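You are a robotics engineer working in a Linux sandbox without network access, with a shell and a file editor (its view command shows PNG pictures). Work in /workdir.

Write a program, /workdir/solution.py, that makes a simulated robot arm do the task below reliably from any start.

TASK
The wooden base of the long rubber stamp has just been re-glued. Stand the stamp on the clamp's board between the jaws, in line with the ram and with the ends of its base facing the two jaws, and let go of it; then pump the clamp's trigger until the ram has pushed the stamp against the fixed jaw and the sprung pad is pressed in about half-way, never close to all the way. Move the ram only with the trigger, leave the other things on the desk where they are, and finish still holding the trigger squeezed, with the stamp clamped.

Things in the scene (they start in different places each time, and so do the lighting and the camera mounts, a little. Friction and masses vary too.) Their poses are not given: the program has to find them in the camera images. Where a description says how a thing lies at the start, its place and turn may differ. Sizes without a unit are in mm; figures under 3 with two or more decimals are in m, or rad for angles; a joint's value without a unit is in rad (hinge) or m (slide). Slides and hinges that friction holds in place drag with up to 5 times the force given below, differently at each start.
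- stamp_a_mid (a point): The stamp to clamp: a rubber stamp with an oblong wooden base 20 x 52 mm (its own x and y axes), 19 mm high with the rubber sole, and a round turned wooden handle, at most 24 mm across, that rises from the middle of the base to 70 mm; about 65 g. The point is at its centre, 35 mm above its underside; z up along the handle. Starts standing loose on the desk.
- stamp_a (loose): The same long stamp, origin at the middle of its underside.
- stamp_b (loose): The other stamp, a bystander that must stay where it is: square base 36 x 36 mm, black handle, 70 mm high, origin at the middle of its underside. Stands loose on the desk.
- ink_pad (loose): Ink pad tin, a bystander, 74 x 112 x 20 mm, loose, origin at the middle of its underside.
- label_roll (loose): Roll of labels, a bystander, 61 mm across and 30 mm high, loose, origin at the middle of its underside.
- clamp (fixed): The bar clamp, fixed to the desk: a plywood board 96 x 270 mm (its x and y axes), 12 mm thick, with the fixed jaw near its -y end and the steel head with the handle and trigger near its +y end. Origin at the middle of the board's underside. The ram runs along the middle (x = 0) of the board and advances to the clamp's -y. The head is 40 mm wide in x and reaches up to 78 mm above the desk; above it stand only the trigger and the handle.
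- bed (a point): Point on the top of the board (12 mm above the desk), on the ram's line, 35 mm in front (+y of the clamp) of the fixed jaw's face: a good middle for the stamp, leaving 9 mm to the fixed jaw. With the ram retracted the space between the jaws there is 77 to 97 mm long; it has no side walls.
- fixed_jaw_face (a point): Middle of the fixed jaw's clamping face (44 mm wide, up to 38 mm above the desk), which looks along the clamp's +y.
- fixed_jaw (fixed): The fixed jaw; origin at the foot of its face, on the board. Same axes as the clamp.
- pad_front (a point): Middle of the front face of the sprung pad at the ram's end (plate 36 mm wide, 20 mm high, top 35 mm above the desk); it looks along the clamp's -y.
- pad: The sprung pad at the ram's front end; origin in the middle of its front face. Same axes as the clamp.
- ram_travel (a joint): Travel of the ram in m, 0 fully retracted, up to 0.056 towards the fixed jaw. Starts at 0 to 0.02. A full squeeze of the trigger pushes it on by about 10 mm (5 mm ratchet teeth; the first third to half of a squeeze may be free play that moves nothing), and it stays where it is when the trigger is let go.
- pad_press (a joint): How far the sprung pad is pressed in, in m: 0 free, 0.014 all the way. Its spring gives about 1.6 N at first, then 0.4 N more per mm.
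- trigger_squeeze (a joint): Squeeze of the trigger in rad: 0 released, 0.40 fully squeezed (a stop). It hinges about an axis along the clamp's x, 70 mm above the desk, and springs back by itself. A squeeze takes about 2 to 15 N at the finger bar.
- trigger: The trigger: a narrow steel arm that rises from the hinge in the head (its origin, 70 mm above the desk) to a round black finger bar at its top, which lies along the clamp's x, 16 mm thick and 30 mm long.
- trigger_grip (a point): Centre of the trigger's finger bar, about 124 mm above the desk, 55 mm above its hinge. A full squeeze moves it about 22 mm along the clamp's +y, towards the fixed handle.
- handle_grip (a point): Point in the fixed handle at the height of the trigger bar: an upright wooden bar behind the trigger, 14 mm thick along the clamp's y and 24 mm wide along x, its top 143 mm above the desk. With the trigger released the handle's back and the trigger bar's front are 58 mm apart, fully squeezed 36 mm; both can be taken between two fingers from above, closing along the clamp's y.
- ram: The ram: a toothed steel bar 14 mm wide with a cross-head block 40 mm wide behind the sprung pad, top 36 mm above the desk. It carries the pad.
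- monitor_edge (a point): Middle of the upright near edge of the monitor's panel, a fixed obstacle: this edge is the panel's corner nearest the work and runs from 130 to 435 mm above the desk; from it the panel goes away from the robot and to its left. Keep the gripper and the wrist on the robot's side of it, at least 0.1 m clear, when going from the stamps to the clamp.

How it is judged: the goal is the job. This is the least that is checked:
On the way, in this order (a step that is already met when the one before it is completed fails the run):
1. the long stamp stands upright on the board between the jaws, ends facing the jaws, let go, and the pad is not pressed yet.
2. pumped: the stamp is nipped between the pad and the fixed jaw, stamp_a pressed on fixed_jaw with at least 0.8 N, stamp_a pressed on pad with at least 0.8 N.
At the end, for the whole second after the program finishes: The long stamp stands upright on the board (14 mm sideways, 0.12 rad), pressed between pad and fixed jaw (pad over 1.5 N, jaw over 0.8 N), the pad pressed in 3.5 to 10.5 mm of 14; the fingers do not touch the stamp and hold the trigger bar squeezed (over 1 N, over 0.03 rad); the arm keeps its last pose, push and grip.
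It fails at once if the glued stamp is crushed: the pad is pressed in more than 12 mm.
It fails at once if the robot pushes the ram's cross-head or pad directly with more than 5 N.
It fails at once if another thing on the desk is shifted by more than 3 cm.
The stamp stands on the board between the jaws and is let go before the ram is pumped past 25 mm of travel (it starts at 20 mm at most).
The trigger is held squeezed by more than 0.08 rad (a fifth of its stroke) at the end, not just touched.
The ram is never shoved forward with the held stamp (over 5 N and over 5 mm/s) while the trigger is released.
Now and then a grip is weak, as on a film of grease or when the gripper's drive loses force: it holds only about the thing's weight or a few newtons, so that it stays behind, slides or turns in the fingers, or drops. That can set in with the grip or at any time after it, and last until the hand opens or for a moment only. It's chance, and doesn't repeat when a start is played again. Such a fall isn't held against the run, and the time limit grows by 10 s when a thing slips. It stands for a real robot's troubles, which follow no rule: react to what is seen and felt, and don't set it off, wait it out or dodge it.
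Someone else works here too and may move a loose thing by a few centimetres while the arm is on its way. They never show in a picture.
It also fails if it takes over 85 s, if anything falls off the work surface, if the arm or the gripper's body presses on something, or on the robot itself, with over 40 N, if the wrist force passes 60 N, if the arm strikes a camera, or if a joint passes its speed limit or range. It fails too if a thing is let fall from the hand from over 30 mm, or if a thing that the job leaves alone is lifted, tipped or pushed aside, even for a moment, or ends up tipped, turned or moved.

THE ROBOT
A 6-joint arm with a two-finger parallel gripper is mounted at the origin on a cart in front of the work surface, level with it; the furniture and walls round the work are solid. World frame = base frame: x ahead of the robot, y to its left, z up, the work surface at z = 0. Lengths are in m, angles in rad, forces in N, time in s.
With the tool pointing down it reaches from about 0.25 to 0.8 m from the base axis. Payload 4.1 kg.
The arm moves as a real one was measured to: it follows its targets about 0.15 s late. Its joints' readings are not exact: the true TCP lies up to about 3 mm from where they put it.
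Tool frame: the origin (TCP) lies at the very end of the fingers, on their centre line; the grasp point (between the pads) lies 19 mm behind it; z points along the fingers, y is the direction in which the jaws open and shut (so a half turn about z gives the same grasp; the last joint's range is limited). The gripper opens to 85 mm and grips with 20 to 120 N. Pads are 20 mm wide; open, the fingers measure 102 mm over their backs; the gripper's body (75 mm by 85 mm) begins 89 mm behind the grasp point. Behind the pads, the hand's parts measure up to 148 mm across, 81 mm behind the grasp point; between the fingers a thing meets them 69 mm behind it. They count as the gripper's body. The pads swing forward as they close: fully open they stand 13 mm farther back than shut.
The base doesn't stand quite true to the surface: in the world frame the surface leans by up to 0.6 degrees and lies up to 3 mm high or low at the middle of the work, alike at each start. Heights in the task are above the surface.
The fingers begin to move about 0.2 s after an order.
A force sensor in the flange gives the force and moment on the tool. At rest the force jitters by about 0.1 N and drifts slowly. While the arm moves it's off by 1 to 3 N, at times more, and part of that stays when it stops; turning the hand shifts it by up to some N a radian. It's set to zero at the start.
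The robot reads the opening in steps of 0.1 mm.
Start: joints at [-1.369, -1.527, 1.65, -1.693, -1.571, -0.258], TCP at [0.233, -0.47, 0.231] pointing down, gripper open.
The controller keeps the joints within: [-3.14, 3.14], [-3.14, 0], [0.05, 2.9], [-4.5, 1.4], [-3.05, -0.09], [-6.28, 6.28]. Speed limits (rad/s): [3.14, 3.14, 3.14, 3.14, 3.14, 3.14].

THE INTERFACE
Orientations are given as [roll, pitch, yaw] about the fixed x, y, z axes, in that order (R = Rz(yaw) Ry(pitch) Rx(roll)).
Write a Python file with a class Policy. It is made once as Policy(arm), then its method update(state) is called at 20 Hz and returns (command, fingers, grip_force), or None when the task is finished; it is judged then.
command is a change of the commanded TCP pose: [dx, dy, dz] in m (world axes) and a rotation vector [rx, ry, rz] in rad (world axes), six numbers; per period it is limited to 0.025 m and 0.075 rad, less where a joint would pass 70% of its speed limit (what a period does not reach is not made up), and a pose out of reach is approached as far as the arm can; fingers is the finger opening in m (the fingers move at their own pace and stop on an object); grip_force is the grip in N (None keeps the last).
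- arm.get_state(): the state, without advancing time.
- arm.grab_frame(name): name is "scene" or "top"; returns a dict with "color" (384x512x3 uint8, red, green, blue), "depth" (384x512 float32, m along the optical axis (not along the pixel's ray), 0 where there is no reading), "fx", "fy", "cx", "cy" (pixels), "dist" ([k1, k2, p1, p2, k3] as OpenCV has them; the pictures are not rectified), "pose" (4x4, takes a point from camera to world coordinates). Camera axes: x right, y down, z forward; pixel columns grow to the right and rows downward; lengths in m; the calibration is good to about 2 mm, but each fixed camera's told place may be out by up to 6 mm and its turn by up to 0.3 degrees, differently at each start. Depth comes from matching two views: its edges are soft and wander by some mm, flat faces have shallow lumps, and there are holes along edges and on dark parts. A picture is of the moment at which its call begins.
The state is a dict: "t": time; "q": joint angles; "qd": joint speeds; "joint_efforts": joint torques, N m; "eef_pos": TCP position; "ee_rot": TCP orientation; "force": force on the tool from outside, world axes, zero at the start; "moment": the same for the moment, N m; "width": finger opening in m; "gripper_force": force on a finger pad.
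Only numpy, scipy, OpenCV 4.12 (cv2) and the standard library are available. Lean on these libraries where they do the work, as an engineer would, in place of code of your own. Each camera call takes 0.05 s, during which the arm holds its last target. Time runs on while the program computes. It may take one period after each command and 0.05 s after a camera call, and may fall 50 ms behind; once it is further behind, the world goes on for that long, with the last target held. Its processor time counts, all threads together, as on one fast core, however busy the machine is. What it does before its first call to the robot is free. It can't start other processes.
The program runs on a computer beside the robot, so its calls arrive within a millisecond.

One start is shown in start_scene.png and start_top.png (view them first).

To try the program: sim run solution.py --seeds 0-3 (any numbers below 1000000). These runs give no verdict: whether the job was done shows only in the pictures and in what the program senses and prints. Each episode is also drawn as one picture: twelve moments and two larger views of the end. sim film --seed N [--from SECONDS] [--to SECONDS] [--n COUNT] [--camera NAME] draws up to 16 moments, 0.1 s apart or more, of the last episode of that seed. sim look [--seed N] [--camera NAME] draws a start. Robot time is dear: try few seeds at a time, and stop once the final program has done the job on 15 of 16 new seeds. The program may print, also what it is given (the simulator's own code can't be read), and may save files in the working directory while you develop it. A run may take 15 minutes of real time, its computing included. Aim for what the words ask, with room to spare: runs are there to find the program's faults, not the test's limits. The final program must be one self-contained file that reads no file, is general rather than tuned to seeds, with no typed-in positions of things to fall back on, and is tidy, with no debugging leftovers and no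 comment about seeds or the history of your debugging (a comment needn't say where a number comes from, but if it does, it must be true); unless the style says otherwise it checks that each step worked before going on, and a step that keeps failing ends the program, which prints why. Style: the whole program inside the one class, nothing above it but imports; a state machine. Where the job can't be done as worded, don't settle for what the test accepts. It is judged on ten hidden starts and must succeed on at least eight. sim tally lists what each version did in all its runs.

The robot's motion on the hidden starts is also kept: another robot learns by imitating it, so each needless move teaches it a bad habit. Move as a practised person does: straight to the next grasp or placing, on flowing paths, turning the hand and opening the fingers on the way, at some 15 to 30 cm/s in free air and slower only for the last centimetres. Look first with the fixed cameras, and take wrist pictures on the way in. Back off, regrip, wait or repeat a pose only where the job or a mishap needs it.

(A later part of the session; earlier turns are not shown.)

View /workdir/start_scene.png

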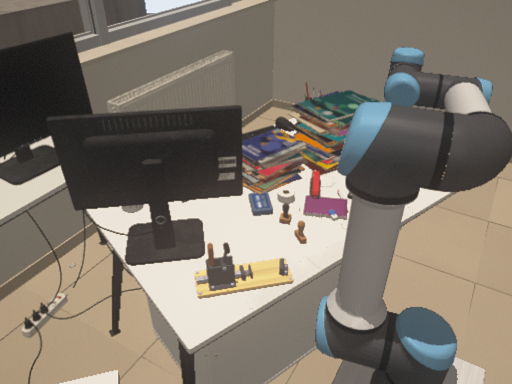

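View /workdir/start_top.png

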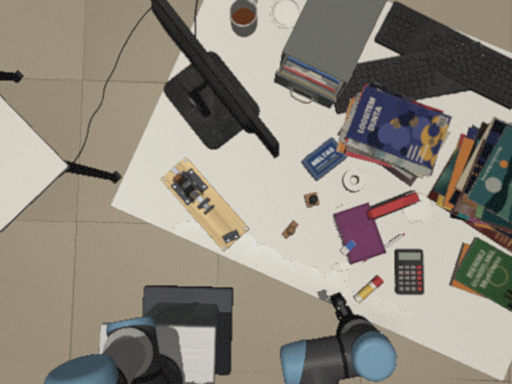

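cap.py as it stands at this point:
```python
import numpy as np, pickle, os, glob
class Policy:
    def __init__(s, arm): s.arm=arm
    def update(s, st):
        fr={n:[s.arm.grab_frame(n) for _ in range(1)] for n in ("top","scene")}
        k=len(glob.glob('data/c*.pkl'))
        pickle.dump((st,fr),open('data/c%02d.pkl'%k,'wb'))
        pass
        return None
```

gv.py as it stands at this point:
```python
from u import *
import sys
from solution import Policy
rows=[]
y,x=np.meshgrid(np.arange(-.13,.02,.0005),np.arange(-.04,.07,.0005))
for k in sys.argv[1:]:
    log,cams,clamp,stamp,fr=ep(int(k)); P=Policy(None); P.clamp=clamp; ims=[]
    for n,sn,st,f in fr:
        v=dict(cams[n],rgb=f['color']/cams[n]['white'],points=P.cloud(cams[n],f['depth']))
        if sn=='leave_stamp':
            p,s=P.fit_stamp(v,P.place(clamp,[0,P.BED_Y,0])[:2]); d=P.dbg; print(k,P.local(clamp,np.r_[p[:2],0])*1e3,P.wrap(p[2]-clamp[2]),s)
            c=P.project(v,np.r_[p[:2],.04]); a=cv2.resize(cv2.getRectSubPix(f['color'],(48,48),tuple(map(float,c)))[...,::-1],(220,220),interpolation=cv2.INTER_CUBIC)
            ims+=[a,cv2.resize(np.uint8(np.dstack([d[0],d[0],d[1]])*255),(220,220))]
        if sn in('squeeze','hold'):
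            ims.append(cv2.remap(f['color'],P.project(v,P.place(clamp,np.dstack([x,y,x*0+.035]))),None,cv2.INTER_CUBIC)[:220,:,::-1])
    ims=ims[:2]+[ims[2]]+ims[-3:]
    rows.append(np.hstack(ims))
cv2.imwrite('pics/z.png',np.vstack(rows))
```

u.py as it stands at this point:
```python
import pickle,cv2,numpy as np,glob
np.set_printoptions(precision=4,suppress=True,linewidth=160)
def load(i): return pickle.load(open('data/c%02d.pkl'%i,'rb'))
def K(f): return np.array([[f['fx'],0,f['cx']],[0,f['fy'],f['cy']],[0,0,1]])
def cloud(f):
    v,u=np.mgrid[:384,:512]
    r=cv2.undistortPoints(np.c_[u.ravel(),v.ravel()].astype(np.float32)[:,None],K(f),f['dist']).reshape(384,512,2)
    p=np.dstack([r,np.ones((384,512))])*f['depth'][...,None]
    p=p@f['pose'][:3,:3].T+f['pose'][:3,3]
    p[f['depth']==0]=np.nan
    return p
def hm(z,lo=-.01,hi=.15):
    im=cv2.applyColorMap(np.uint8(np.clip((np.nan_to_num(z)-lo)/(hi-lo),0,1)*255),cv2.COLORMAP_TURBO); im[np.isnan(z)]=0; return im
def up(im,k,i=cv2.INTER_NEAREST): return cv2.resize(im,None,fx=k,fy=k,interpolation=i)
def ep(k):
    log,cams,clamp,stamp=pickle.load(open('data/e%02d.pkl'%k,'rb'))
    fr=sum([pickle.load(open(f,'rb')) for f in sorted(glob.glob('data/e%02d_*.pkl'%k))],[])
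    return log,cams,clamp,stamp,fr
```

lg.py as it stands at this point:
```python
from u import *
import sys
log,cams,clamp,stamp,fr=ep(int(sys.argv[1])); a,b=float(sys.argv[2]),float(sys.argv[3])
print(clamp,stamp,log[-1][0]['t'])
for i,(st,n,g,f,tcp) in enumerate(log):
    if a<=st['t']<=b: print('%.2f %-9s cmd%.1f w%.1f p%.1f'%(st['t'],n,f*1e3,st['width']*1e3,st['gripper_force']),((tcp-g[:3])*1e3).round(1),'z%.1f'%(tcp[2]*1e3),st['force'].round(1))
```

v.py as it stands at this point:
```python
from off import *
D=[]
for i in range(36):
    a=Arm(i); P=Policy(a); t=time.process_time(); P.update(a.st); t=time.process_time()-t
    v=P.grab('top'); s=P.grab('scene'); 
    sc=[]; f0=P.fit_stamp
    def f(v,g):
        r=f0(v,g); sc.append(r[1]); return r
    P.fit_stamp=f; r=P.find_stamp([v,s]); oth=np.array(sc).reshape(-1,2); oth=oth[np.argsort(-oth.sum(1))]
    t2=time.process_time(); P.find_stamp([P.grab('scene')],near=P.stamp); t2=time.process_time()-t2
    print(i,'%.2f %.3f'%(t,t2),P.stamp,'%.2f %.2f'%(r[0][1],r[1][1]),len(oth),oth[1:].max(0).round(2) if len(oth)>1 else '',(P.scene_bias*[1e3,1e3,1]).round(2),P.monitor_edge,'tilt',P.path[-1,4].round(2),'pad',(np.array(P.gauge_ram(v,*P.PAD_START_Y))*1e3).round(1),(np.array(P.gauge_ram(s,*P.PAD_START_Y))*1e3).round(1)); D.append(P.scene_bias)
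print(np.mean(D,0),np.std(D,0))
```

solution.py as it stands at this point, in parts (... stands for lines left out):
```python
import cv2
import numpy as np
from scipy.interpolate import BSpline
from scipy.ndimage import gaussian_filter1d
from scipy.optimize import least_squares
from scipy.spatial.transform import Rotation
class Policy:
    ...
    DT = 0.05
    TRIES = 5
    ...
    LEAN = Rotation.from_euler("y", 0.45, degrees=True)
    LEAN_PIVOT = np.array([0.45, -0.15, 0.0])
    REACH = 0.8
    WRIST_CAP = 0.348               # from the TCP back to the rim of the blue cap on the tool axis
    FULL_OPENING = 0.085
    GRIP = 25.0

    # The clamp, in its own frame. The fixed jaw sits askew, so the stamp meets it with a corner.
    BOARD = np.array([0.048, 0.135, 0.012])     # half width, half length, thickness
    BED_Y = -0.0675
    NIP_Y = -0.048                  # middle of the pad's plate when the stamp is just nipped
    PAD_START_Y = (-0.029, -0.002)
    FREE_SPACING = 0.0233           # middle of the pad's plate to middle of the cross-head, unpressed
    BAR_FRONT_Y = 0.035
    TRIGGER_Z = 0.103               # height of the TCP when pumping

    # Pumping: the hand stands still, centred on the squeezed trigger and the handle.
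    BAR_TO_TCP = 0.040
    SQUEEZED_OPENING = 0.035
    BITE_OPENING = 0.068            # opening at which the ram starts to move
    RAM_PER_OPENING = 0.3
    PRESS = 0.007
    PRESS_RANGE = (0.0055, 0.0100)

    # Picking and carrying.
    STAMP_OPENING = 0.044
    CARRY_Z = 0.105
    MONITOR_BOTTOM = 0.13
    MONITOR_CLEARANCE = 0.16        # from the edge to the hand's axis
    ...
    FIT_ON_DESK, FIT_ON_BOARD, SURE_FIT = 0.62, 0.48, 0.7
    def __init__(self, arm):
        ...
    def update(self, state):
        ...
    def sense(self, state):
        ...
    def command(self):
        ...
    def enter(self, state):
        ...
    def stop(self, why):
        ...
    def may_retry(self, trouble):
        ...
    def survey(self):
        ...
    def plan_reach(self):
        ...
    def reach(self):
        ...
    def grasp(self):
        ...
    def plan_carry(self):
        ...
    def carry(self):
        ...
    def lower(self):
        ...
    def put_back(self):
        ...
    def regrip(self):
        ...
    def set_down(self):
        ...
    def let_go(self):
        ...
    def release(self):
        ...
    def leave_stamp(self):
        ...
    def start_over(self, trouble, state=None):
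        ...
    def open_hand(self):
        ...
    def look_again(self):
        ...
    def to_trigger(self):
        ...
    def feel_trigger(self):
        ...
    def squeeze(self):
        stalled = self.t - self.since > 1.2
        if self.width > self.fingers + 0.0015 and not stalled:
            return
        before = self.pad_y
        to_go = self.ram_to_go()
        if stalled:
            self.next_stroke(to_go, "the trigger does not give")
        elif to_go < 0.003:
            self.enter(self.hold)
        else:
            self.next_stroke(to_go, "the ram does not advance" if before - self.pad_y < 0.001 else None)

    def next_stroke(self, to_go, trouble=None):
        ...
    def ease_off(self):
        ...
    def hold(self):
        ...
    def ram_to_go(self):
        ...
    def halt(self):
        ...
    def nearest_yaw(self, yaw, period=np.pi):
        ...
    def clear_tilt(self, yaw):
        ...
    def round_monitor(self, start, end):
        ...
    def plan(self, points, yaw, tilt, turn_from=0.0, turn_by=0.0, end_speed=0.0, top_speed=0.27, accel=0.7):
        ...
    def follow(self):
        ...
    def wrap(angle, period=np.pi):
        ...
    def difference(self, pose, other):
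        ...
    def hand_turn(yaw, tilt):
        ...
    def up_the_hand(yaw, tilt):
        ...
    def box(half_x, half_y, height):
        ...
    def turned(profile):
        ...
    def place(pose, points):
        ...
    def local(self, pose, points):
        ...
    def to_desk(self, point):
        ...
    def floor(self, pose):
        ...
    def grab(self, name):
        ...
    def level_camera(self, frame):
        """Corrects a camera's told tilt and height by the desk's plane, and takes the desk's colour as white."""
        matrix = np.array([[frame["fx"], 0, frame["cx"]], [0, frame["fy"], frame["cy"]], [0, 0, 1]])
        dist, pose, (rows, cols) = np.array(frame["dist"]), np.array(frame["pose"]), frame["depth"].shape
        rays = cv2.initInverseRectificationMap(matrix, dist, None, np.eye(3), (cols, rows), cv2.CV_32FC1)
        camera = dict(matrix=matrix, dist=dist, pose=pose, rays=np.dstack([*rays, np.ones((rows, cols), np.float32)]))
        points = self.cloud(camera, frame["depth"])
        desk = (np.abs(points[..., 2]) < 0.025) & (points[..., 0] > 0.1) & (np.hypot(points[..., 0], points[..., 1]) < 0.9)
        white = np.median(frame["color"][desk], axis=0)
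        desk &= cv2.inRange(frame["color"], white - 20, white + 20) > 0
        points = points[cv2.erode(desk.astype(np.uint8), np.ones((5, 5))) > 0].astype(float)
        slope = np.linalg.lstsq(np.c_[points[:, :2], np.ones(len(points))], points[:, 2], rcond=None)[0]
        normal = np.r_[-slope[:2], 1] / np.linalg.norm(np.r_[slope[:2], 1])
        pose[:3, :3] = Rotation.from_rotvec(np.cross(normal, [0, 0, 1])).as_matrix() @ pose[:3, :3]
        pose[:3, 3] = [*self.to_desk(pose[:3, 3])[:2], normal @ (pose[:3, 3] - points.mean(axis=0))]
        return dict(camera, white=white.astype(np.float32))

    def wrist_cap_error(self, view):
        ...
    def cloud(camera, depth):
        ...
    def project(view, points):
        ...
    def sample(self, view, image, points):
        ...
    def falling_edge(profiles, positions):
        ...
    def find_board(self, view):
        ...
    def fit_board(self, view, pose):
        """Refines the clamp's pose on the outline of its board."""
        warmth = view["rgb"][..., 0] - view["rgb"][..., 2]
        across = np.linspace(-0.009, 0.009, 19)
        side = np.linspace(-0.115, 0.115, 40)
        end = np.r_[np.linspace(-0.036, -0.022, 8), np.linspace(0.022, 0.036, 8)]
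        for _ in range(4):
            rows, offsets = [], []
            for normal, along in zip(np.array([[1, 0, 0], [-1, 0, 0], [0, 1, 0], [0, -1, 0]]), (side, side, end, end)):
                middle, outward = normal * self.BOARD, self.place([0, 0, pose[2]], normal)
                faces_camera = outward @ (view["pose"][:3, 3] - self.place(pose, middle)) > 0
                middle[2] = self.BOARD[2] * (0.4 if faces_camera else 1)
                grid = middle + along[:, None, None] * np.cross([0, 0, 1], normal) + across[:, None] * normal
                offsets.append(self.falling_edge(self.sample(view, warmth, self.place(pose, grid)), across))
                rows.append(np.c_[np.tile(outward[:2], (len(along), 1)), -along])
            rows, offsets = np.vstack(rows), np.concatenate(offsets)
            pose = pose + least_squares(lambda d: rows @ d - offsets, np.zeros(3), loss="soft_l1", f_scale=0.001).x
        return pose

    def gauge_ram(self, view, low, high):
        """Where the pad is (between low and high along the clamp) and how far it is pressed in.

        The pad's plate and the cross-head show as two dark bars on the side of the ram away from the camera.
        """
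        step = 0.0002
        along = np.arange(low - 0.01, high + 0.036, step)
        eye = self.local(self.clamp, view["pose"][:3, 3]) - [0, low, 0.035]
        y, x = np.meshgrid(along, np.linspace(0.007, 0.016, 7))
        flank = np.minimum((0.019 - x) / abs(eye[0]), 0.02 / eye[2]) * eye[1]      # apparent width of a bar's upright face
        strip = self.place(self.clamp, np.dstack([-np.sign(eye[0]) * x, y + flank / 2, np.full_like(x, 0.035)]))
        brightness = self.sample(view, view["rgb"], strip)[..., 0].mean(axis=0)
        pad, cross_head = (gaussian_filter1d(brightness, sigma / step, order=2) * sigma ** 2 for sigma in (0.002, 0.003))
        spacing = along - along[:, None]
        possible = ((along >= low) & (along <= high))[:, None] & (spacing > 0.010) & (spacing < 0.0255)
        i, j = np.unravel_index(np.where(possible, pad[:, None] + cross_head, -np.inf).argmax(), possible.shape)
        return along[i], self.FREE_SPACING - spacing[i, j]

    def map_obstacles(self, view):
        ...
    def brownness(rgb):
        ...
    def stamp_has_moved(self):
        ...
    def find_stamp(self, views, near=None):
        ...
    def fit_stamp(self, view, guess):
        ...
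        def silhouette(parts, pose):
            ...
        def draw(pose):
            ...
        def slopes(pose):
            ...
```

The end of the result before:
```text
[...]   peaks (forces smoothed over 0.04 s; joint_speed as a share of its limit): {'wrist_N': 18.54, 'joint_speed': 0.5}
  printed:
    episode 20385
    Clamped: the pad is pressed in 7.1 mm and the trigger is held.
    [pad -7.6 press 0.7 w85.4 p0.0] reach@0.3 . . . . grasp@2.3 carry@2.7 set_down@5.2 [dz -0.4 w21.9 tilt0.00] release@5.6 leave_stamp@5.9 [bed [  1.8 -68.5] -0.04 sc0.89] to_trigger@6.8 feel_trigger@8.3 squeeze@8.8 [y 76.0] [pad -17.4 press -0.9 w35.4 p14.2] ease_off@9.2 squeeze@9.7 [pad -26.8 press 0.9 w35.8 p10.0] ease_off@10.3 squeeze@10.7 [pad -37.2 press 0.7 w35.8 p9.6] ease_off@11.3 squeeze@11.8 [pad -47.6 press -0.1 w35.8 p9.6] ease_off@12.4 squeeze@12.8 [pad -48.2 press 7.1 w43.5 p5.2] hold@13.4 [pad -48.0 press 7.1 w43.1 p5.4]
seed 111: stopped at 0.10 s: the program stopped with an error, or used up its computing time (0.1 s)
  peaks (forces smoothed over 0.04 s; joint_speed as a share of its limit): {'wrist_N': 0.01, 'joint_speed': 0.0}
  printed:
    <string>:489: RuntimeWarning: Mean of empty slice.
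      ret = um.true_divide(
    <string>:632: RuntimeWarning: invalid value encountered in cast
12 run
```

```bash
cd /workdir; wc -l solution.py; sed -n '489p;632p' solution.py; sim run cap.py --seeds 111; python3 gv.py 7287 12786 10861 19259 46962 2566; python3 -c "
from u import *
st,fr=load(36); cv2.imwrite('pics/h.png',np.hstack([fr[n][0]['color'][...,::-1] for n in fr]))"
```

View /workdir/pics/z.png

View /workdir/pics/h.png

```text
661 solution.py
        pose[:3, 3] = [*self.to_desk(pose[:3, 3])[:2], normal @ (pose[:3, 3] - points.mean(axis=0))]
        corner = np.round(self.project(view, np.r_[guess, floor + 0.03])).astype(int) - size // 2
seed 111: ran (1.4 s)
  peaks (forces smoothed over 0.04 s; joint_speed as a share of its limit): {'wrist_N': 0.02, 'joint_speed': 0.0}
1 run
7287 [  1.5586 -70.5327   0.    ] -0.027532813622255237 0.8400389
12786 [  3.3022 -67.024    0.    ] -0.09002652431823721 0.88672286
10861 [  1.8701 -64.8215   0.    ] -0.00014456601168788552 0.7066171
19259 [  0.704  -68.1482   0.    ] 0.04734678410411197 0.8915272
46962 [  3.0359 -67.272    0.    ] 0.0040105488944464085 0.85117394
2566 [  1.1597 -69.4192   0.    ] -0.024370123780972364 0.872933
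```

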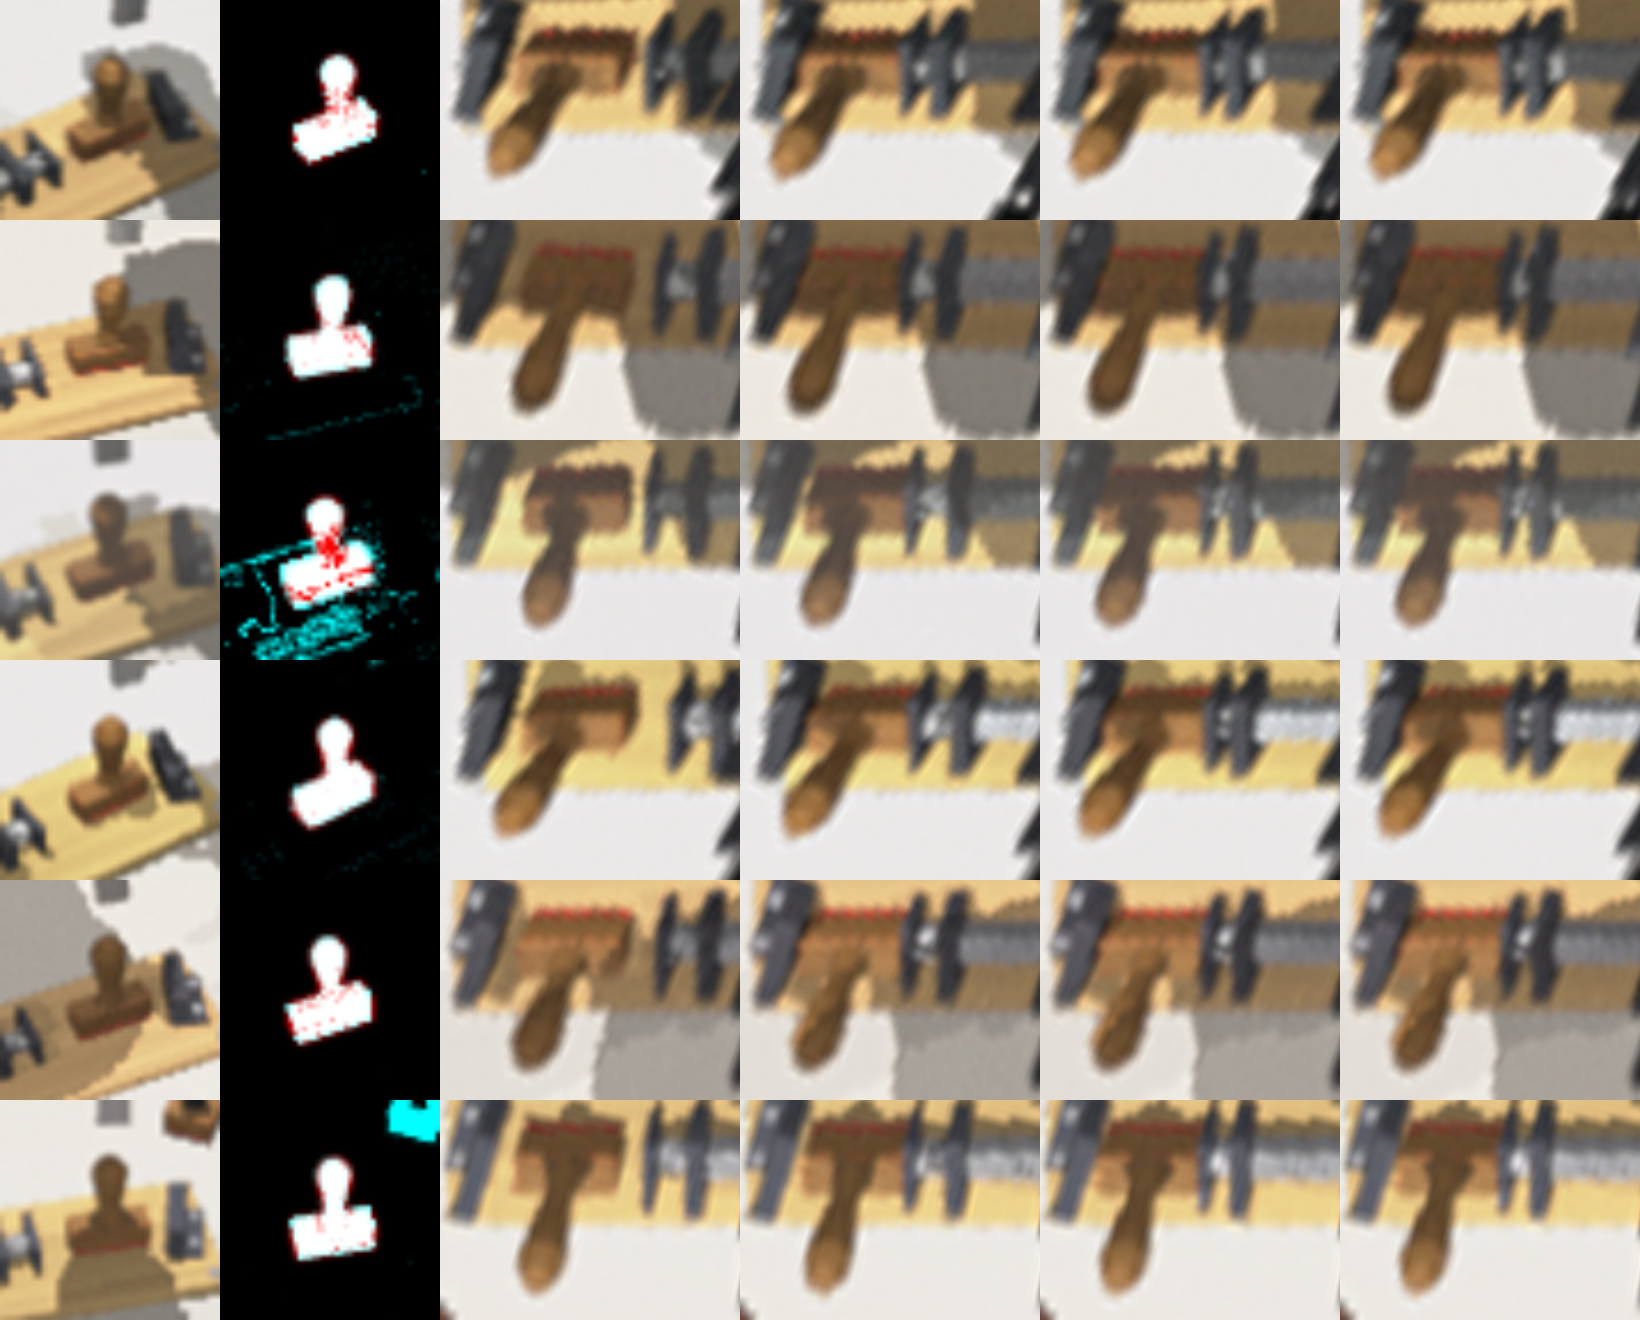

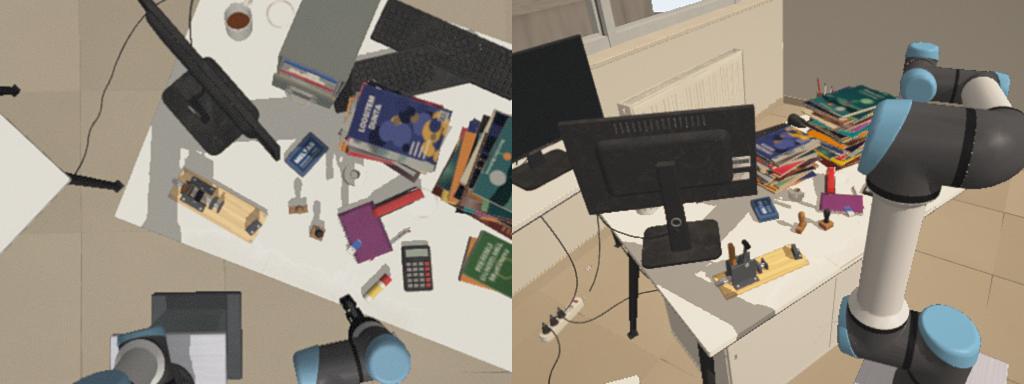

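```bash
cd /workdir; cat > g.py <<'E'
from u import *
import re
from solution import Policy
from scipy.ndimage import gaussian_filter1d as gf
eps=[int(re.findall(r'e(\d+)\.pkl',f)[0]) for f in glob.glob('data/e*.pkl') if '_' not in f]
D=[]
for k in eps:
    if k==0: continue
    log,cams,clamp,stamp,fr=ep(k); P=Policy(None); P.clamp=clamp; seq=[]
    py=None
    for n,sn,st,f in fr:
        v=dict(cams[n],rgb=f['color']/cams[n]['white'])
        if py is None: py=P.gauge_ram(v,*P.PAD_START_Y)[0]
        if sn in('squeeze','hold'):
            py,pr=P.gauge_ram(v,max(py-.016,P.NIP_Y-.007),py+.003); seq.append((v,py,pr,st['width'],sn))
    D.append((k,clamp,seq))
step=.0002
def prof(P,v,low,x0,x1,fl):
    along=np.arange(low-.015,low+.04,step); eye=P.local(P.clamp,v['pose'][:3,3])-[0,low,.035]
    y,x=np.meshgrid(along,np.linspace(x0,x1,7)); flank=np.minimum((.019-x)/abs(eye[0]),.02/eye[2])*eye[1]
    return along,P.sample(v,v['rgb'],P.place(P.clamp,np.dstack([x,y+fl*flank,x*0+.035])))
def run(name,sig,mode,x0,x1):
    free=[];steps=[];nip=[];fin=[]
    for k,clamp,seq in D:
        P.clamp=clamp; prev=None
        for v,py,pr,w,sn in seq:
            a,rgb=prof(P,v,py,x0,x1,.5 if mode=='dip' else 0); b=sig(rgb).mean(0)
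            if mode=='dip': p,c=gf(b,10,order=2),gf(b,15,order=2); o1=o2=0
            else: p=c=-gf(b,5,order=1); o1,o2=-.003,-.005
            y1=a[np.where(abs(a-py-o1)<.004,p,-9).argmax()]; y2=a[np.where(abs(a-(py+.0233-pr)-o2)<.004,c,-9).argmax()]
            if -.0455<py<-.028: free.append(y2-y1)
            if sn=='squeeze' and w<.037:
                if prev is not None and prev[1]<-.024: steps.append(prev[0]-y2)
                prev=(y2,py)
            else: prev=None
        nip.append(y1); fin.append(y2-y1)
    f=np.mean(free)
    print('%-14s %s x%.0f-%.0f free %.1f sd %.2f max %.1f | step %.1f sd %.2f | nip %.1f sd %.2f'%(name,mode,x0*1e3,x1*1e3,f*1e3,np.std(free)*1e3,np.abs(np.array(free)-f).max()*1e3,np.mean(steps)*1e3,np.std(steps)*1e3,np.mean(nip)*1e3,np.std(nip)*1e3),((f-np.array(fin))*1e3).round(1))
for name,sig in dict(R=lambda c:c[...,0],logR=lambda c:np.log(c[...,0]+.02),invR=lambda c:-1/(c[...,0]+.1),warm=lambda c:c[...,0]-c[...,2],ratio=lambda c:-c[...,2]/c[...,0]).items():
    for mode in('dip','edge'):
        for x0,x1 in((.007,.016),(.010,.016)): run(name,sig,mode,x0,x1)
print([d[0] for d in D])
E
python3 g.py
```

```text
R              dip x7-16 free 23.2 sd 0.88 max 2.0 | step 9.8 sd 0.66 | nip -47.9 sd 0.91 [5.6 6.8 6.4 6.8 6.4 6.6 8.  5.8 6.4 7.4 6.4 7.2 7.  6.6 6.6 5.8]
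R              dip x10-16 free 23.1 sd 0.66 max 1.5 | step 9.8 sd 0.54 | nip -48.0 sd 0.89 [5.5 7.1 6.1 6.7 7.1 6.7 8.1 5.9 6.3 7.3 6.1 6.9 6.3 7.3 6.5 5.9]
R              edge x7-16 free 21.0 sd 0.47 max 0.8 | step 9.7 sd 0.89 | nip -49.7 sd 1.15 [6.6 6.8 6.  6.4 7.6 6.6 8.  5.2 6.4 6.8 6.2 6.8 5.2 7.6 6.2 4.8]
R              edge x10-16 free 21.1 sd 0.50 max 0.9 | step 9.8 sd 0.97 | nip -49.9 sd 1.06 [6.9 7.1 6.5 6.5 7.7 6.3 7.9 4.9 5.9 7.1 6.5 6.7 5.3 8.3 6.7 5.1]
logR           dip x7-16 free 23.2 sd 0.65 max 1.6 | step 9.8 sd 0.48 | nip -47.9 sd 0.82 [5.6 7.  6.4 6.8 6.8 6.8 8.  5.8 6.6 7.2 6.2 7.2 6.6 7.2 6.6 5.6]
logR           dip x10-16 free 23.1 sd 0.54 max 1.3 | step 9.9 sd 0.40 | nip -48.0 sd 0.85 [5.7 7.1 6.1 6.7 7.3 6.9 8.1 5.9 6.3 7.3 5.9 6.7 6.1 7.5 6.5 5.9]
logR           edge x7-16 free 21.3 sd 0.64 max 1.3 | step 9.9 sd 0.57 | nip -49.2 sd 1.15 [6.5 7.1 5.1 6.5 8.1 6.9 8.3 5.1 6.3 7.1 6.1 7.1 5.3 8.1 5.9 5.1]
logR           edge x10-16 free 21.4 sd 0.72 max 2.0 | step 10.0 sd 0.57 | nip -49.5 sd 1.05 [6.4 7.2 5.2 6.4 7.8 6.6 8.2 4.6 6.  6.8 6.2 6.8 5.6 8.6 6.2 5.4]
invR           dip x7-16 free 23.2 sd 0.57 max 1.4 | step 9.9 sd 0.40 | nip -47.9 sd 0.84 [5.8 7.  6.6 6.8 6.8 6.8 8.2 5.8 6.6 7.  6.2 7.  6.6 7.2 6.6 5.6]
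invR           dip x10-16 free 23.2 sd 0.49 max 1.2 | step 9.9 sd 0.36 | nip -48.0 sd 0.87 [5.8 7.2 6.2 6.8 7.6 7.  8.2 6.  6.4 7.2 6.  6.8 6.4 7.6 6.6 6. ]
invR           edge x7-16 free 21.4 sd 0.76 max 1.8 | step 10.0 sd 0.55 | nip -48.9 sd 1.19 [6.  7.4 5.  6.4 8.2 6.6 8.2 5.  5.8 7.2 5.8 7.4 5.2 8.4 5.8 5.2]
invR           edge x10-16 free 21.6 sd 0.84 max 2.2 | step 10.0 sd 0.53 | nip -49.2 sd 1.03 [6.2 7.2 5.4 6.6 7.8 6.6 8.  4.8 5.8 6.8 5.8 6.8 5.4 8.8 5.8 5.4]
warm           dip x7-16 free 23.0 sd 0.32 max 0.6 | step 9.9 sd 0.43 | nip -48.3 sd 0.81 [5.8 7.2 6.4 6.4 7.  6.8 7.8 5.4 6.6 6.8 6.2 7.  5.  7.8 6.4 5.4]
warm           dip x10-16 free 23.0 sd 0.35 max 0.8 | step 9.9 sd 0.40 | nip -48.2 sd 0.81 [5.8 7.4 6.  6.2 7.6 6.6 7.8 5.4 6.4 6.8 6.  7.  5.2 8.2 6.4 5.8]
warm           edge x7-16 free 21.3 sd 0.37 max 0.9 | step 9.9 sd 0.49 | nip -49.7 sd 1.11 [6.3 7.3 6.3 6.5 7.7 6.7 8.1 5.1 6.5 6.9 6.5 7.3 5.5 7.9 6.5 4.9]
warm           edge x10-16 free 21.3 sd 0.48 max 1.1 | step 9.9 sd 0.51 | nip -49.9 sd 1.01 [6.3 7.3 6.3 6.3 7.7 6.5 7.9 4.7 6.3 6.7 6.5 6.9 5.7 8.3 6.7 5.1]
ratio          dip x7-16 free 23.1 sd 0.34 max 0.7 | step 10.0 sd 0.31 | nip -48.3 sd 0.80 [5.9 7.5 6.5 6.5 7.5 6.9 7.9 5.3 6.7 6.9 6.1 7.1 5.3 8.1 6.5 5.5]
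ratio          dip x10-16 free 23.1 sd 0.36 max 0.9 | step 10.0 sd 0.32 | nip -48.2 sd 0.74 [6.1 7.7 6.3 6.1 7.7 6.9 7.9 5.5 6.7 7.1 6.1 7.1 5.3 8.3 6.3 5.5]
ratio          edge x7-16 free 21.7 sd 0.62 max 1.9 | step 9.9 sd 0.45 | nip -48.9 sd 1.12 [5.9 7.5 5.3 6.5 7.9 6.5 8.1 4.7 5.9 7.5 5.7 7.7 5.5 8.3 5.9 4.9]
ratio          edge x10-16 free 21.8 sd 0.75 max 2.0 | step 9.9 sd 0.55 | nip -49.2 sd 1.04 [6.2 7.4 5.4 6.4 7.8 6.4 8.  4.4 6.2 7.  5.8 7.4 5.8 8.4 5.8 5.2]
[10861, 8554, 20229, 1840, 19259, 802, 30666, 2566, 55255, 12786, 56722, 1, 20385, 7287, 46574, 46962]
```

```bash
cd /workdir; python3 lg.py 12786 2.9 4.4 | awk 'NR%2==0'; python3 - <<'E'
s=open('solution.py').read()
def rep(a,b):
    global s
    assert s.count(a)==1,a
    s=s.replace(a,b)
rep("""        white = np.median(frame["color"][desk], axis=0)
        desk &= cv2.inRange(frame["color"], white - 20, white + 20) > 0
        points = points[cv2.erode(desk.astype(np.uint8), np.ones((5, 5))) > 0].astype(float)
""","""        colours = frame["color"][desk]
        white = np.median(colours[colours[:, 2] >= np.percentile(colours[:, 2], 60)], axis=0).astype(np.float32)
        red, green, blue = cv2.split(frame["color"] / white)
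        desk &= (green > 0.45) & (np.maximum(np.abs(red - green), np.abs(blue - green)) < 0.06)
        points = points[cv2.erode(desk.astype(np.uint8), np.ones((5, 5))) > 0].astype(float)
""")
rep("return dict(camera, white=white.astype(np.float32))","return dict(camera, white=white)")
rep("np.linspace(0.007, 0.016, 7))","np.linspace(0.009, 0.016, 7))")
rep("""        brightness = self.sample(view, view["rgb"], strip)[..., 0].mean(axis=0)
        pad, cross_head = (gaussian_filter1d(brightness,""","""        red, _, blue = cv2.split(self.sample(view, view["rgb"], strip) + 0.01)
        woodiness = (0.3 * np.log(red) - blue / red).mean(axis=0)       # mostly colour, which shadows hardly change
        pad, cross_head = (gaussian_filter1d(woodiness,""")
rep("two dark bars on the side","two dark grey bars over the board, on the side")
rep("FREE_SPACING = 0.0233","FREE_SPACING = 0.0231")
rep("BITE_OPENING = 0.068","BITE_OPENING = 0.067")
rep("""        elif to_go < 0.003:
            self.enter(self.hold)
""","""        elif to_go < 0.0015 + (self.fingers - self.SQUEEZED_OPENING) * self.RAM_PER_OPENING:
            self.enter(self.hold)
""")
rep("self.BOARD[2] * (0.4 if faces_camera else 1)","self.BOARD[2] * (0.25 if faces_camera else 1)")
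open('solution.py','w').write(s)
E
sed -i 's/range(36)/range(37)/' v.py; OMP_NUM_THREADS=1 python3 v.py | cut -c1-200
cat > drop.py <<'E'
exec(open('/workdir/dev.py').read())
Dev=Policy
class Policy(Dev):
    dropped=None
    def update(s,st):
        r=super().update(st)
        if r is None: return r
        if s.dropped is None and s.state==s.carry:
            if not hasattr(s,'when'): s.when=np.random.default_rng().uniform(.2,.85)
            if s.t-s.since>s.when*(s.times[-1]-s.since)-.2: s.dropped=s.t; s.line.append('DROP@%.1f z%.3f'%(s.t,s.tcp[2]))
        if s.dropped is not None and s.t-s.dropped<.2: return r[0],.028,r[2]
        return r
E
sim run drop.py --seeds 200-203
```

```text
2.93 carry     cmd0.0 w21.9 p24.3 [ 0.  -0.  -3.6] z6.1 [ 1.  -1.2  2.2]
3.03 carry     cmd0.0 w21.9 p24.1 [ -0.1   0.1 -13.4] z6.7 [ 1.2 -2.1 -1.7]
3.13 put_back  cmd0.0 w22.4 p10.1 [0. 0. 0.] z11.7 [ 1.7 -2.5 -1.8]
3.23 put_back  cmd0.0 w22.4 p9.4 [ 0.5 -0.6 10.1] z18.7 [ 1.2 -2.7  2.3]
3.33 put_back  cmd0.0 w22.4 p9.4 [ 0.1 -0.1  5.6] z13.0 [ 1.5 -2.1 -1.1]
3.43 put_back  cmd0.0 w22.4 p9.1 [-0.1  0.1  3.1] z9.2 [ 1.6 -1.6  0.4]
3.53 put_back  cmd0.0 w22.4 p9.3 [ 0.  -0.   2.6] z7.5 [ 1.3 -1.8  0.9]
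3.63 regrip    cmd44.0 w22.4 p9.5 [-0.  -0.  -0.6] z6.2 [ 1.8 -1.7  0.9]
3.73 regrip    cmd44.0 w22.4 p9.4 [-0.1  0.1 -0.7] z6.2 [ 1.9 -1.5 -0.5]
3.83 regrip    cmd44.0 w28.4 p0.0 [-0.   0.  -0.2] z6.7 [ 1.8 -1.9  0.4]
3.93 grasp     cmd0.0 w43.0 p0.0 [-0.   0.   0.8] z6.8 [ 1.7 -1.7  0.4]
4.03 grasp     cmd0.0 w44.0 p0.0 [ 0.  -0.   0.7] z6.7 [ 1.9 -1.6  0.3]
4.13 grasp     cmd0.0 w44.0 p0.0 [-0.   0.   0.2] z6.2 [ 1.7 -1.6  0.1]
4.23 grasp     cmd0.0 w30.7 p0.0 [-0.   0.   0.1] z6.1 [ 1.6 -1.9  0.1]
4.33 carry     cmd0.0 w21.9 p24.3 [ 0.  -0.1  0.1] z6.1 [ 1.6 -1.9  1.2]
0 0.27 0.022 [ 0.5428 -0.3964 -0.1074] 0.85 0.89 2 [0.35 0.29] [ 0.7   1.19 -0.04] [ 0.6047 -0.2994] tilt 0.0 pad [-16.6   0.1] [-17.2  -0.1]
1 0.23 0.024 [ 0.4552 -0.3586  1.0701] 0.89 0.88 3 [0.47 0.49] [-1.52  1.77  0.05] [ 0.6036 -0.3015] tilt 0.0 pad [-10.8   0.1] [-11.4   0.1]
2 0.23 0.024 [ 0.4758 -0.3796  1.3136] 0.84 0.84 2 [0.41 0.26] [ 0.45 -1.85  0.08] [ 0.604  -0.2969] tilt 0.0 pad [-19.6   0.3] [-20.2   0.1]
3 0.22 0.019 [ 0.5255 -0.3732  0.6157] 0.85 0.86 2 [0.45 0.32] [-0.27 -0.66  0.04] [ 0.5996 -0.2955] tilt 0.0 pad [-15.6   0.7] [-16.    0.7]
4 0.21 0.024 [ 0.4648 -0.2686  0.6007] 0.89 0.84 2 [0.55 0.29] [-2.07  3.14  0.01] [ 0.6013 -0.2985] tilt 0.0 pad [-22.    1.1] [-22.8   0.1]
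5 0.25 0.025 [ 0.5204 -0.4249  0.8482] 0.89 0.83 2 [0.47 0.19] [-0.48  3.01  0.08] [ 0.6049 -0.2967] tilt 0.0 pad [-5.2  0.5] [-7.8  0.3]
6 0.24 0.030 [ 0.4366 -0.4404  1.9203] 0.87 0.84 2 [0.37 0.17] [-0.68 -0.3  -0.02] [ 0.5979 -0.2954] tilt 0.0 pad [-18.6   0.3] [-18.4   0.5]
7 0.26 0.023 [ 0.3541 -0.3428  0.8919] 0.86 0.88 2 [0.33 0.28] [ 1.11 -0.45  0.08] [ 0.5938 -0.2971] tilt 0.0 pad [-20.6   0.3] [-22.    0.1]
8 0.26 0.033 [ 0.3953 -0.4024  0.8767] 0.86 0.86 3 [0.52 0.5 ] [-0.28  1.98  0.08] [ 0.6015 -0.3009] tilt 0.0 pad [-7.2 -0.1] [-7.8  2.5]
9 0.25 0.026 [ 0.4701 -0.346   0.7888] 0.90 0.91 3 [0.43 0.59] [0.64 1.85 0.02] [ 0.6013 -0.303 ] tilt 0.0 pad [-12.2   1.1] [-15.   -0.3]
10 0.31 0.028 [ 0.4996 -0.4063  2.3104] 0.88 0.82 3 [0.46 0.53] [ 0.27 -0.31  0.05] [ 0.6078 -0.2956] tilt 0.0 pad [-6.  -0.1] [-6.8  5.7]
11 0.27 0.029 [ 0.4305 -0.3427  0.0423] 0.89 0.88 3 [0.43 0.44] [-1.01  1.29 -0.03] [ 0.5996 -0.2982] tilt 0.0 pad [-23.6   0.7] [-24.2   0.3]
12 0.25 0.027 [ 0.5911 -0.3485  2.5416] 0.88 0.85 2 [0.39 0.32] [ 0.64 -0.3  -0.07] [ 0.6011 -0.2903] tilt 0.38 pad [-13.6   0.7] [-13.8   1.3]
13 0.30 0.027 [ 0.5843 -0.4115  1.3007] 0.86 0.86 3 [0.43 0.49] [-0.01  1.02  0.12] [ 0.5957 -0.2998] tilt 0.0 pad [-22.8   0.3] [-23.8   0.3]
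14 0.27 0.032 [ 0.5182 -0.3473  1.908 ] 0.88 0.86 2 [0.43 0.3 ] [ 1.8  -0.05 -0.03] [ 0.6056 -0.2996] tilt 0.0 pad [-13.4   0.3] [-14.4   0.3]
15 0.25 0.028 [ 0.5303 -0.3839  2.9641] 0.87 0.85 2 [0.42 0.32] [-0.11  3.7  -0.09] [ 0.5995 -0.2982] tilt 0.0 pad [-22.4   0.9] [-24.2  -0.1]
16 0.31 0.031 [ 0.3894 -0.2994  0.0389] 0.87 0.89 2 [0.41 0.29] [0.9  2.03 0.02] [ 0.604  -0.2986] tilt 0.0 pad [-14.4   0.5] [-15.    0.3]
17 0.30 0.026 [ 0.5814 -0.3893  1.503 ] 0.86 0.85 3 [0.48 0.52] [ 1.3  -0.24  0.12] [ 0.5964 -0.2987] tilt 0.0 pad [-5.6  0.5] [-6.2 -1.7]
18 0.26 0.027 [ 0.501  -0.3176 -0.0531] 0.88 0.91 2 [0.28 0.3 ] [-0.2   1.75 -0.04] [ 0.6005 -0.294 ] tilt 0.0 pad [-20.2   0.3] [-20.6   0.3]
19 0.26 0.022 [ 0.5197 -0.3648  1.0736] 0.87 0.81 2 [0.45 0.32] [0.2  2.88 0.08] [ 0.6048 -0.2938] tilt 0.0 pad [-11.   -0.1] [-11.6   0.3]
20 0.25 0.022 [ 0.3422 -0.4082  1.2084] 0.85 0.87 2 [0.41 0.33] [1.04 0.87 0.08] [ 0.6023 -0.2976] tilt 0.0 pad [-17.6   1.3] [-19.8   0.1]
21 0.29 0.027 [ 0.5126 -0.4212 -0.013 ] 0.84 0.84 3 [0.42 0.51] [ 0.33  1.31 -0.07] [ 0.6029 -0.2951] tilt 0.0 pad [-23.2   0.5] [-25.4  -0.1]
22 0.29 0.024 [ 0.5374 -0.4797  0.6383] 0.86 0.84 3 [0.5  0.51] [-0.54  3.    0.03] [ 0.6    -0.3015] tilt 0.0 pad [-6.   0.7] [-7.2  0.3]
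23 0.26 0.029 [ 0.5129 -0.2835  0.4662] 0.89 0.90 2 [0.49 0.38] [-2.32  1.2   0.02] [ 0.6028 -0.3009] tilt 0.0 pad [-19.2   0.5] [-19.2   0.7]
24 0.25 0.026 [ 0.5403 -0.3526  2.6812] 0.88 0.84 2 [0.4  0.26] [-0.67  0.38 -0.07] [ 0.5982 -0.2907] tilt 0.0 pad [-20.2   0.5] [-19.2   0.5]
25 0.24 0.025 [ 0.4538 -0.405   0.8762] 0.89 0.87 2 [0.42 0.3 ] [ 1.52  0.14 -0.01] [ 0.6013 -0.2945] tilt 0.0 pad [-7.8 -0.3] [-8.4  0.5]
26 0.25 0.033 [ 0.4285 -0.4235  2.9588] 0.87 0.86 2 [0.4  0.22] [ 1.76  2.72 -0.07] [ 0.6064 -0.292 ] tilt 0.0 pad [-10.6   0.1] [-12.   -0.1]
27 0.28 0.027 [ 0.5542 -0.4143  2.9128] 0.88 0.84 2 [0.34 0.24] [-2.83  0.63 -0.12] [ 0.5968 -0.2961] tilt 0.0 pad [-16.    0.1] [-15.2  -0.7]
28 0.28 0.031 [ 0.4354 -0.329   1.7177] 0.88 0.84 2 [0.41 0.3 ] [ 0.45  1.18 -0.03] [ 0.5982 -0.2988] tilt 0.0 pad [-12.4   0.1] [-14.4  -0.7]
29 0.28 0.025 [ 0.6056 -0.3185  1.2237] 0.84 0.85 2 [0.44 0.29] [1.44 1.89 0.1 ] [ 0.5986 -0.293 ] tilt -0.62 pad [-16.    0.3] [-16.2   0.3]
30 0.25 0.029 [ 0.3896 -0.3589  2.1215] 0.86 0.87 2 [0.4  0.19] [ 1.79  1.   -0.03] [ 0.6065 -0.2953] tilt 0.0 pad [-5.2  0.7] [-6.6  0.5]
31 0.30 0.028 [ 0.5659 -0.4099  0.982 ] 0.83 0.85 3 [0.48 0.56] [ 0.05 -0.23  0.07] [ 0.6021 -0.3006] tilt 0.0 pad [-24.8   0.1] [-24.6   0.1]
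32 0.26 0.025 [ 0.3967 -0.3678  0.4261] 0.87 0.84 2 [0.48 0.14] [-0.11  3.99  0.03] [ 0.6061 -0.2901] tilt 0.0 pad [-21.2   0.7] [-22.8   0.3]
33 0.27 0.028 [ 0.5073 -0.3178  1.2996] 0.88 0.87 2 [0.45 0.3 ] [0.36 3.88 0.08] [ 0.6009 -0.2974] tilt 0.0 pad [-7.8  0.9] [-9.6  0.9]
34 0.26 0.026 [ 0.4272 -0.4326  0.8271] 0.82 0.87 2 [0.33 0.21] [0.93 2.27 0.07] [ 0.6011 -0.2995] tilt 0.0 pad [-21.6   0.3] [-21.6   1.5]
35 0.30 0.030 [ 0.5498 -0.4586  0.981 ] 0.88 0.86 2 [0.41 0.32] [-1.45 -0.27  0.02] [ 0.5975 -0.2999] tilt 0.0 pad [-15.    0.3] [-16.2  -0.1]
36 0.27 0.030 [ 0.4875 -0.37    0.0418] 0.90 0.89 2 [0.34 0.27] [-2.41  0.87 -0.  ] [ 0.6024 -0.3017] tilt 0.0 pad [-9.4  0.1] [-9.2  0.3]
[0.     0.0013 0.0159] [0.0012 0.0014 0.0622]
seed 200: ran (7.77 s, 0.12 s of it while the program computed)
  peaks (forces smoothed over 0.04 s; joint_speed as a share of its limit): {'wrist_N': 3.71, 'joint_speed': 0.32}
  printed:
    episode 26704
    4.1 s: the stamp slipped out of the fingers; trying again.
    4.9 s: the stamp is not seen standing; trying again.
    5.3 s: the stamp is not seen standing; trying again.
    5.7 s: the stamp is not seen standing; trying again.
    6.1 s: the stamp is not seen standing; trying again.
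    Giving up: the stamp is not seen standing, 5 times.
    [pad -5.8 press 0.7 w85.4 p0.0] reach@0.2 . . . . . grasp@2.4 carry@2.8 DROP@3.5 z0.090 open_hand@4.1 look_again@4.5
seed 201: stopped at 5.88 s: the force at the wrist passed 60 N (5.88 s, 0.17 s of it while the program computed)
  peaks (forces smoothed over 0.04 s; joint_speed as a share of its limit): {'wrist_N': 60.67, 'joint_speed': 0.31}
  printed:
    episode 24519
seed 202: ran (8.18 s, 0.13 s of it while the program computed)
  peaks (forces smoothed over 0.04 s; joint_speed as a share of its limit): {'wrist_N': 3.86, 'joint_speed': 0.5}
  printed:
    episode 23259
    4.5 s: the stamp slipped out of the fingers; trying again.
    5.4 s: the stamp is not seen standing; trying again.
    5.8 s: the stamp is not seen standing; trying again.
    6.1 s: the stamp is not seen standing; trying again.
    6.5 s: the stamp is not seen standing; trying again.
    Giving up: the stamp is not seen standing, 5 times.
    [pad -8.8 press 0.3 w85.4 p0.0] reach@0.2 . . . . . grasp@2.5 carry@2.9 DROP@4.0 z0.105 open_hand@4.5 look_again@5.0
seed 203: stopped at 0.76 s: the program stopped with an error, or used up its computing time (0.76 s, 0.06 s of it while the program computed)
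  peaks (forces smoothed over 0.04 s; joint_speed as a share of its limit): {'wrist_N': 0.15, 'joint_speed': 0.02}
  printed:
    Traceback (most recent call last):
      File "/workdir/drop.py", line 6, in update
        r=super().update(st)
      File "<string>", line 29, in update
    AttributeError: 'Policy' object has no attribute 'stamp'. Did you mean: 'clamp'?
    episode 39610
    0.1 s: the clamp is not seen; trying again.
    0.3 s: the clamp is not seen; trying again.
    0.5 s: the clamp is not seen; trying again.
    0.6 s: the clamp is not seen; trying again.
    Giving up: the clamp is not seen, 5 times.
seed 200 drawn, picture: /workdir/pics/film_63_200.png
seed 201 drawn, picture: /workdir/pics/film_63_201.png
seed 202 drawn, picture: /workdir/pics/film_63_202.png
seed 203 drawn, picture: /workdir/pics/film_63_203.png
4 run
```

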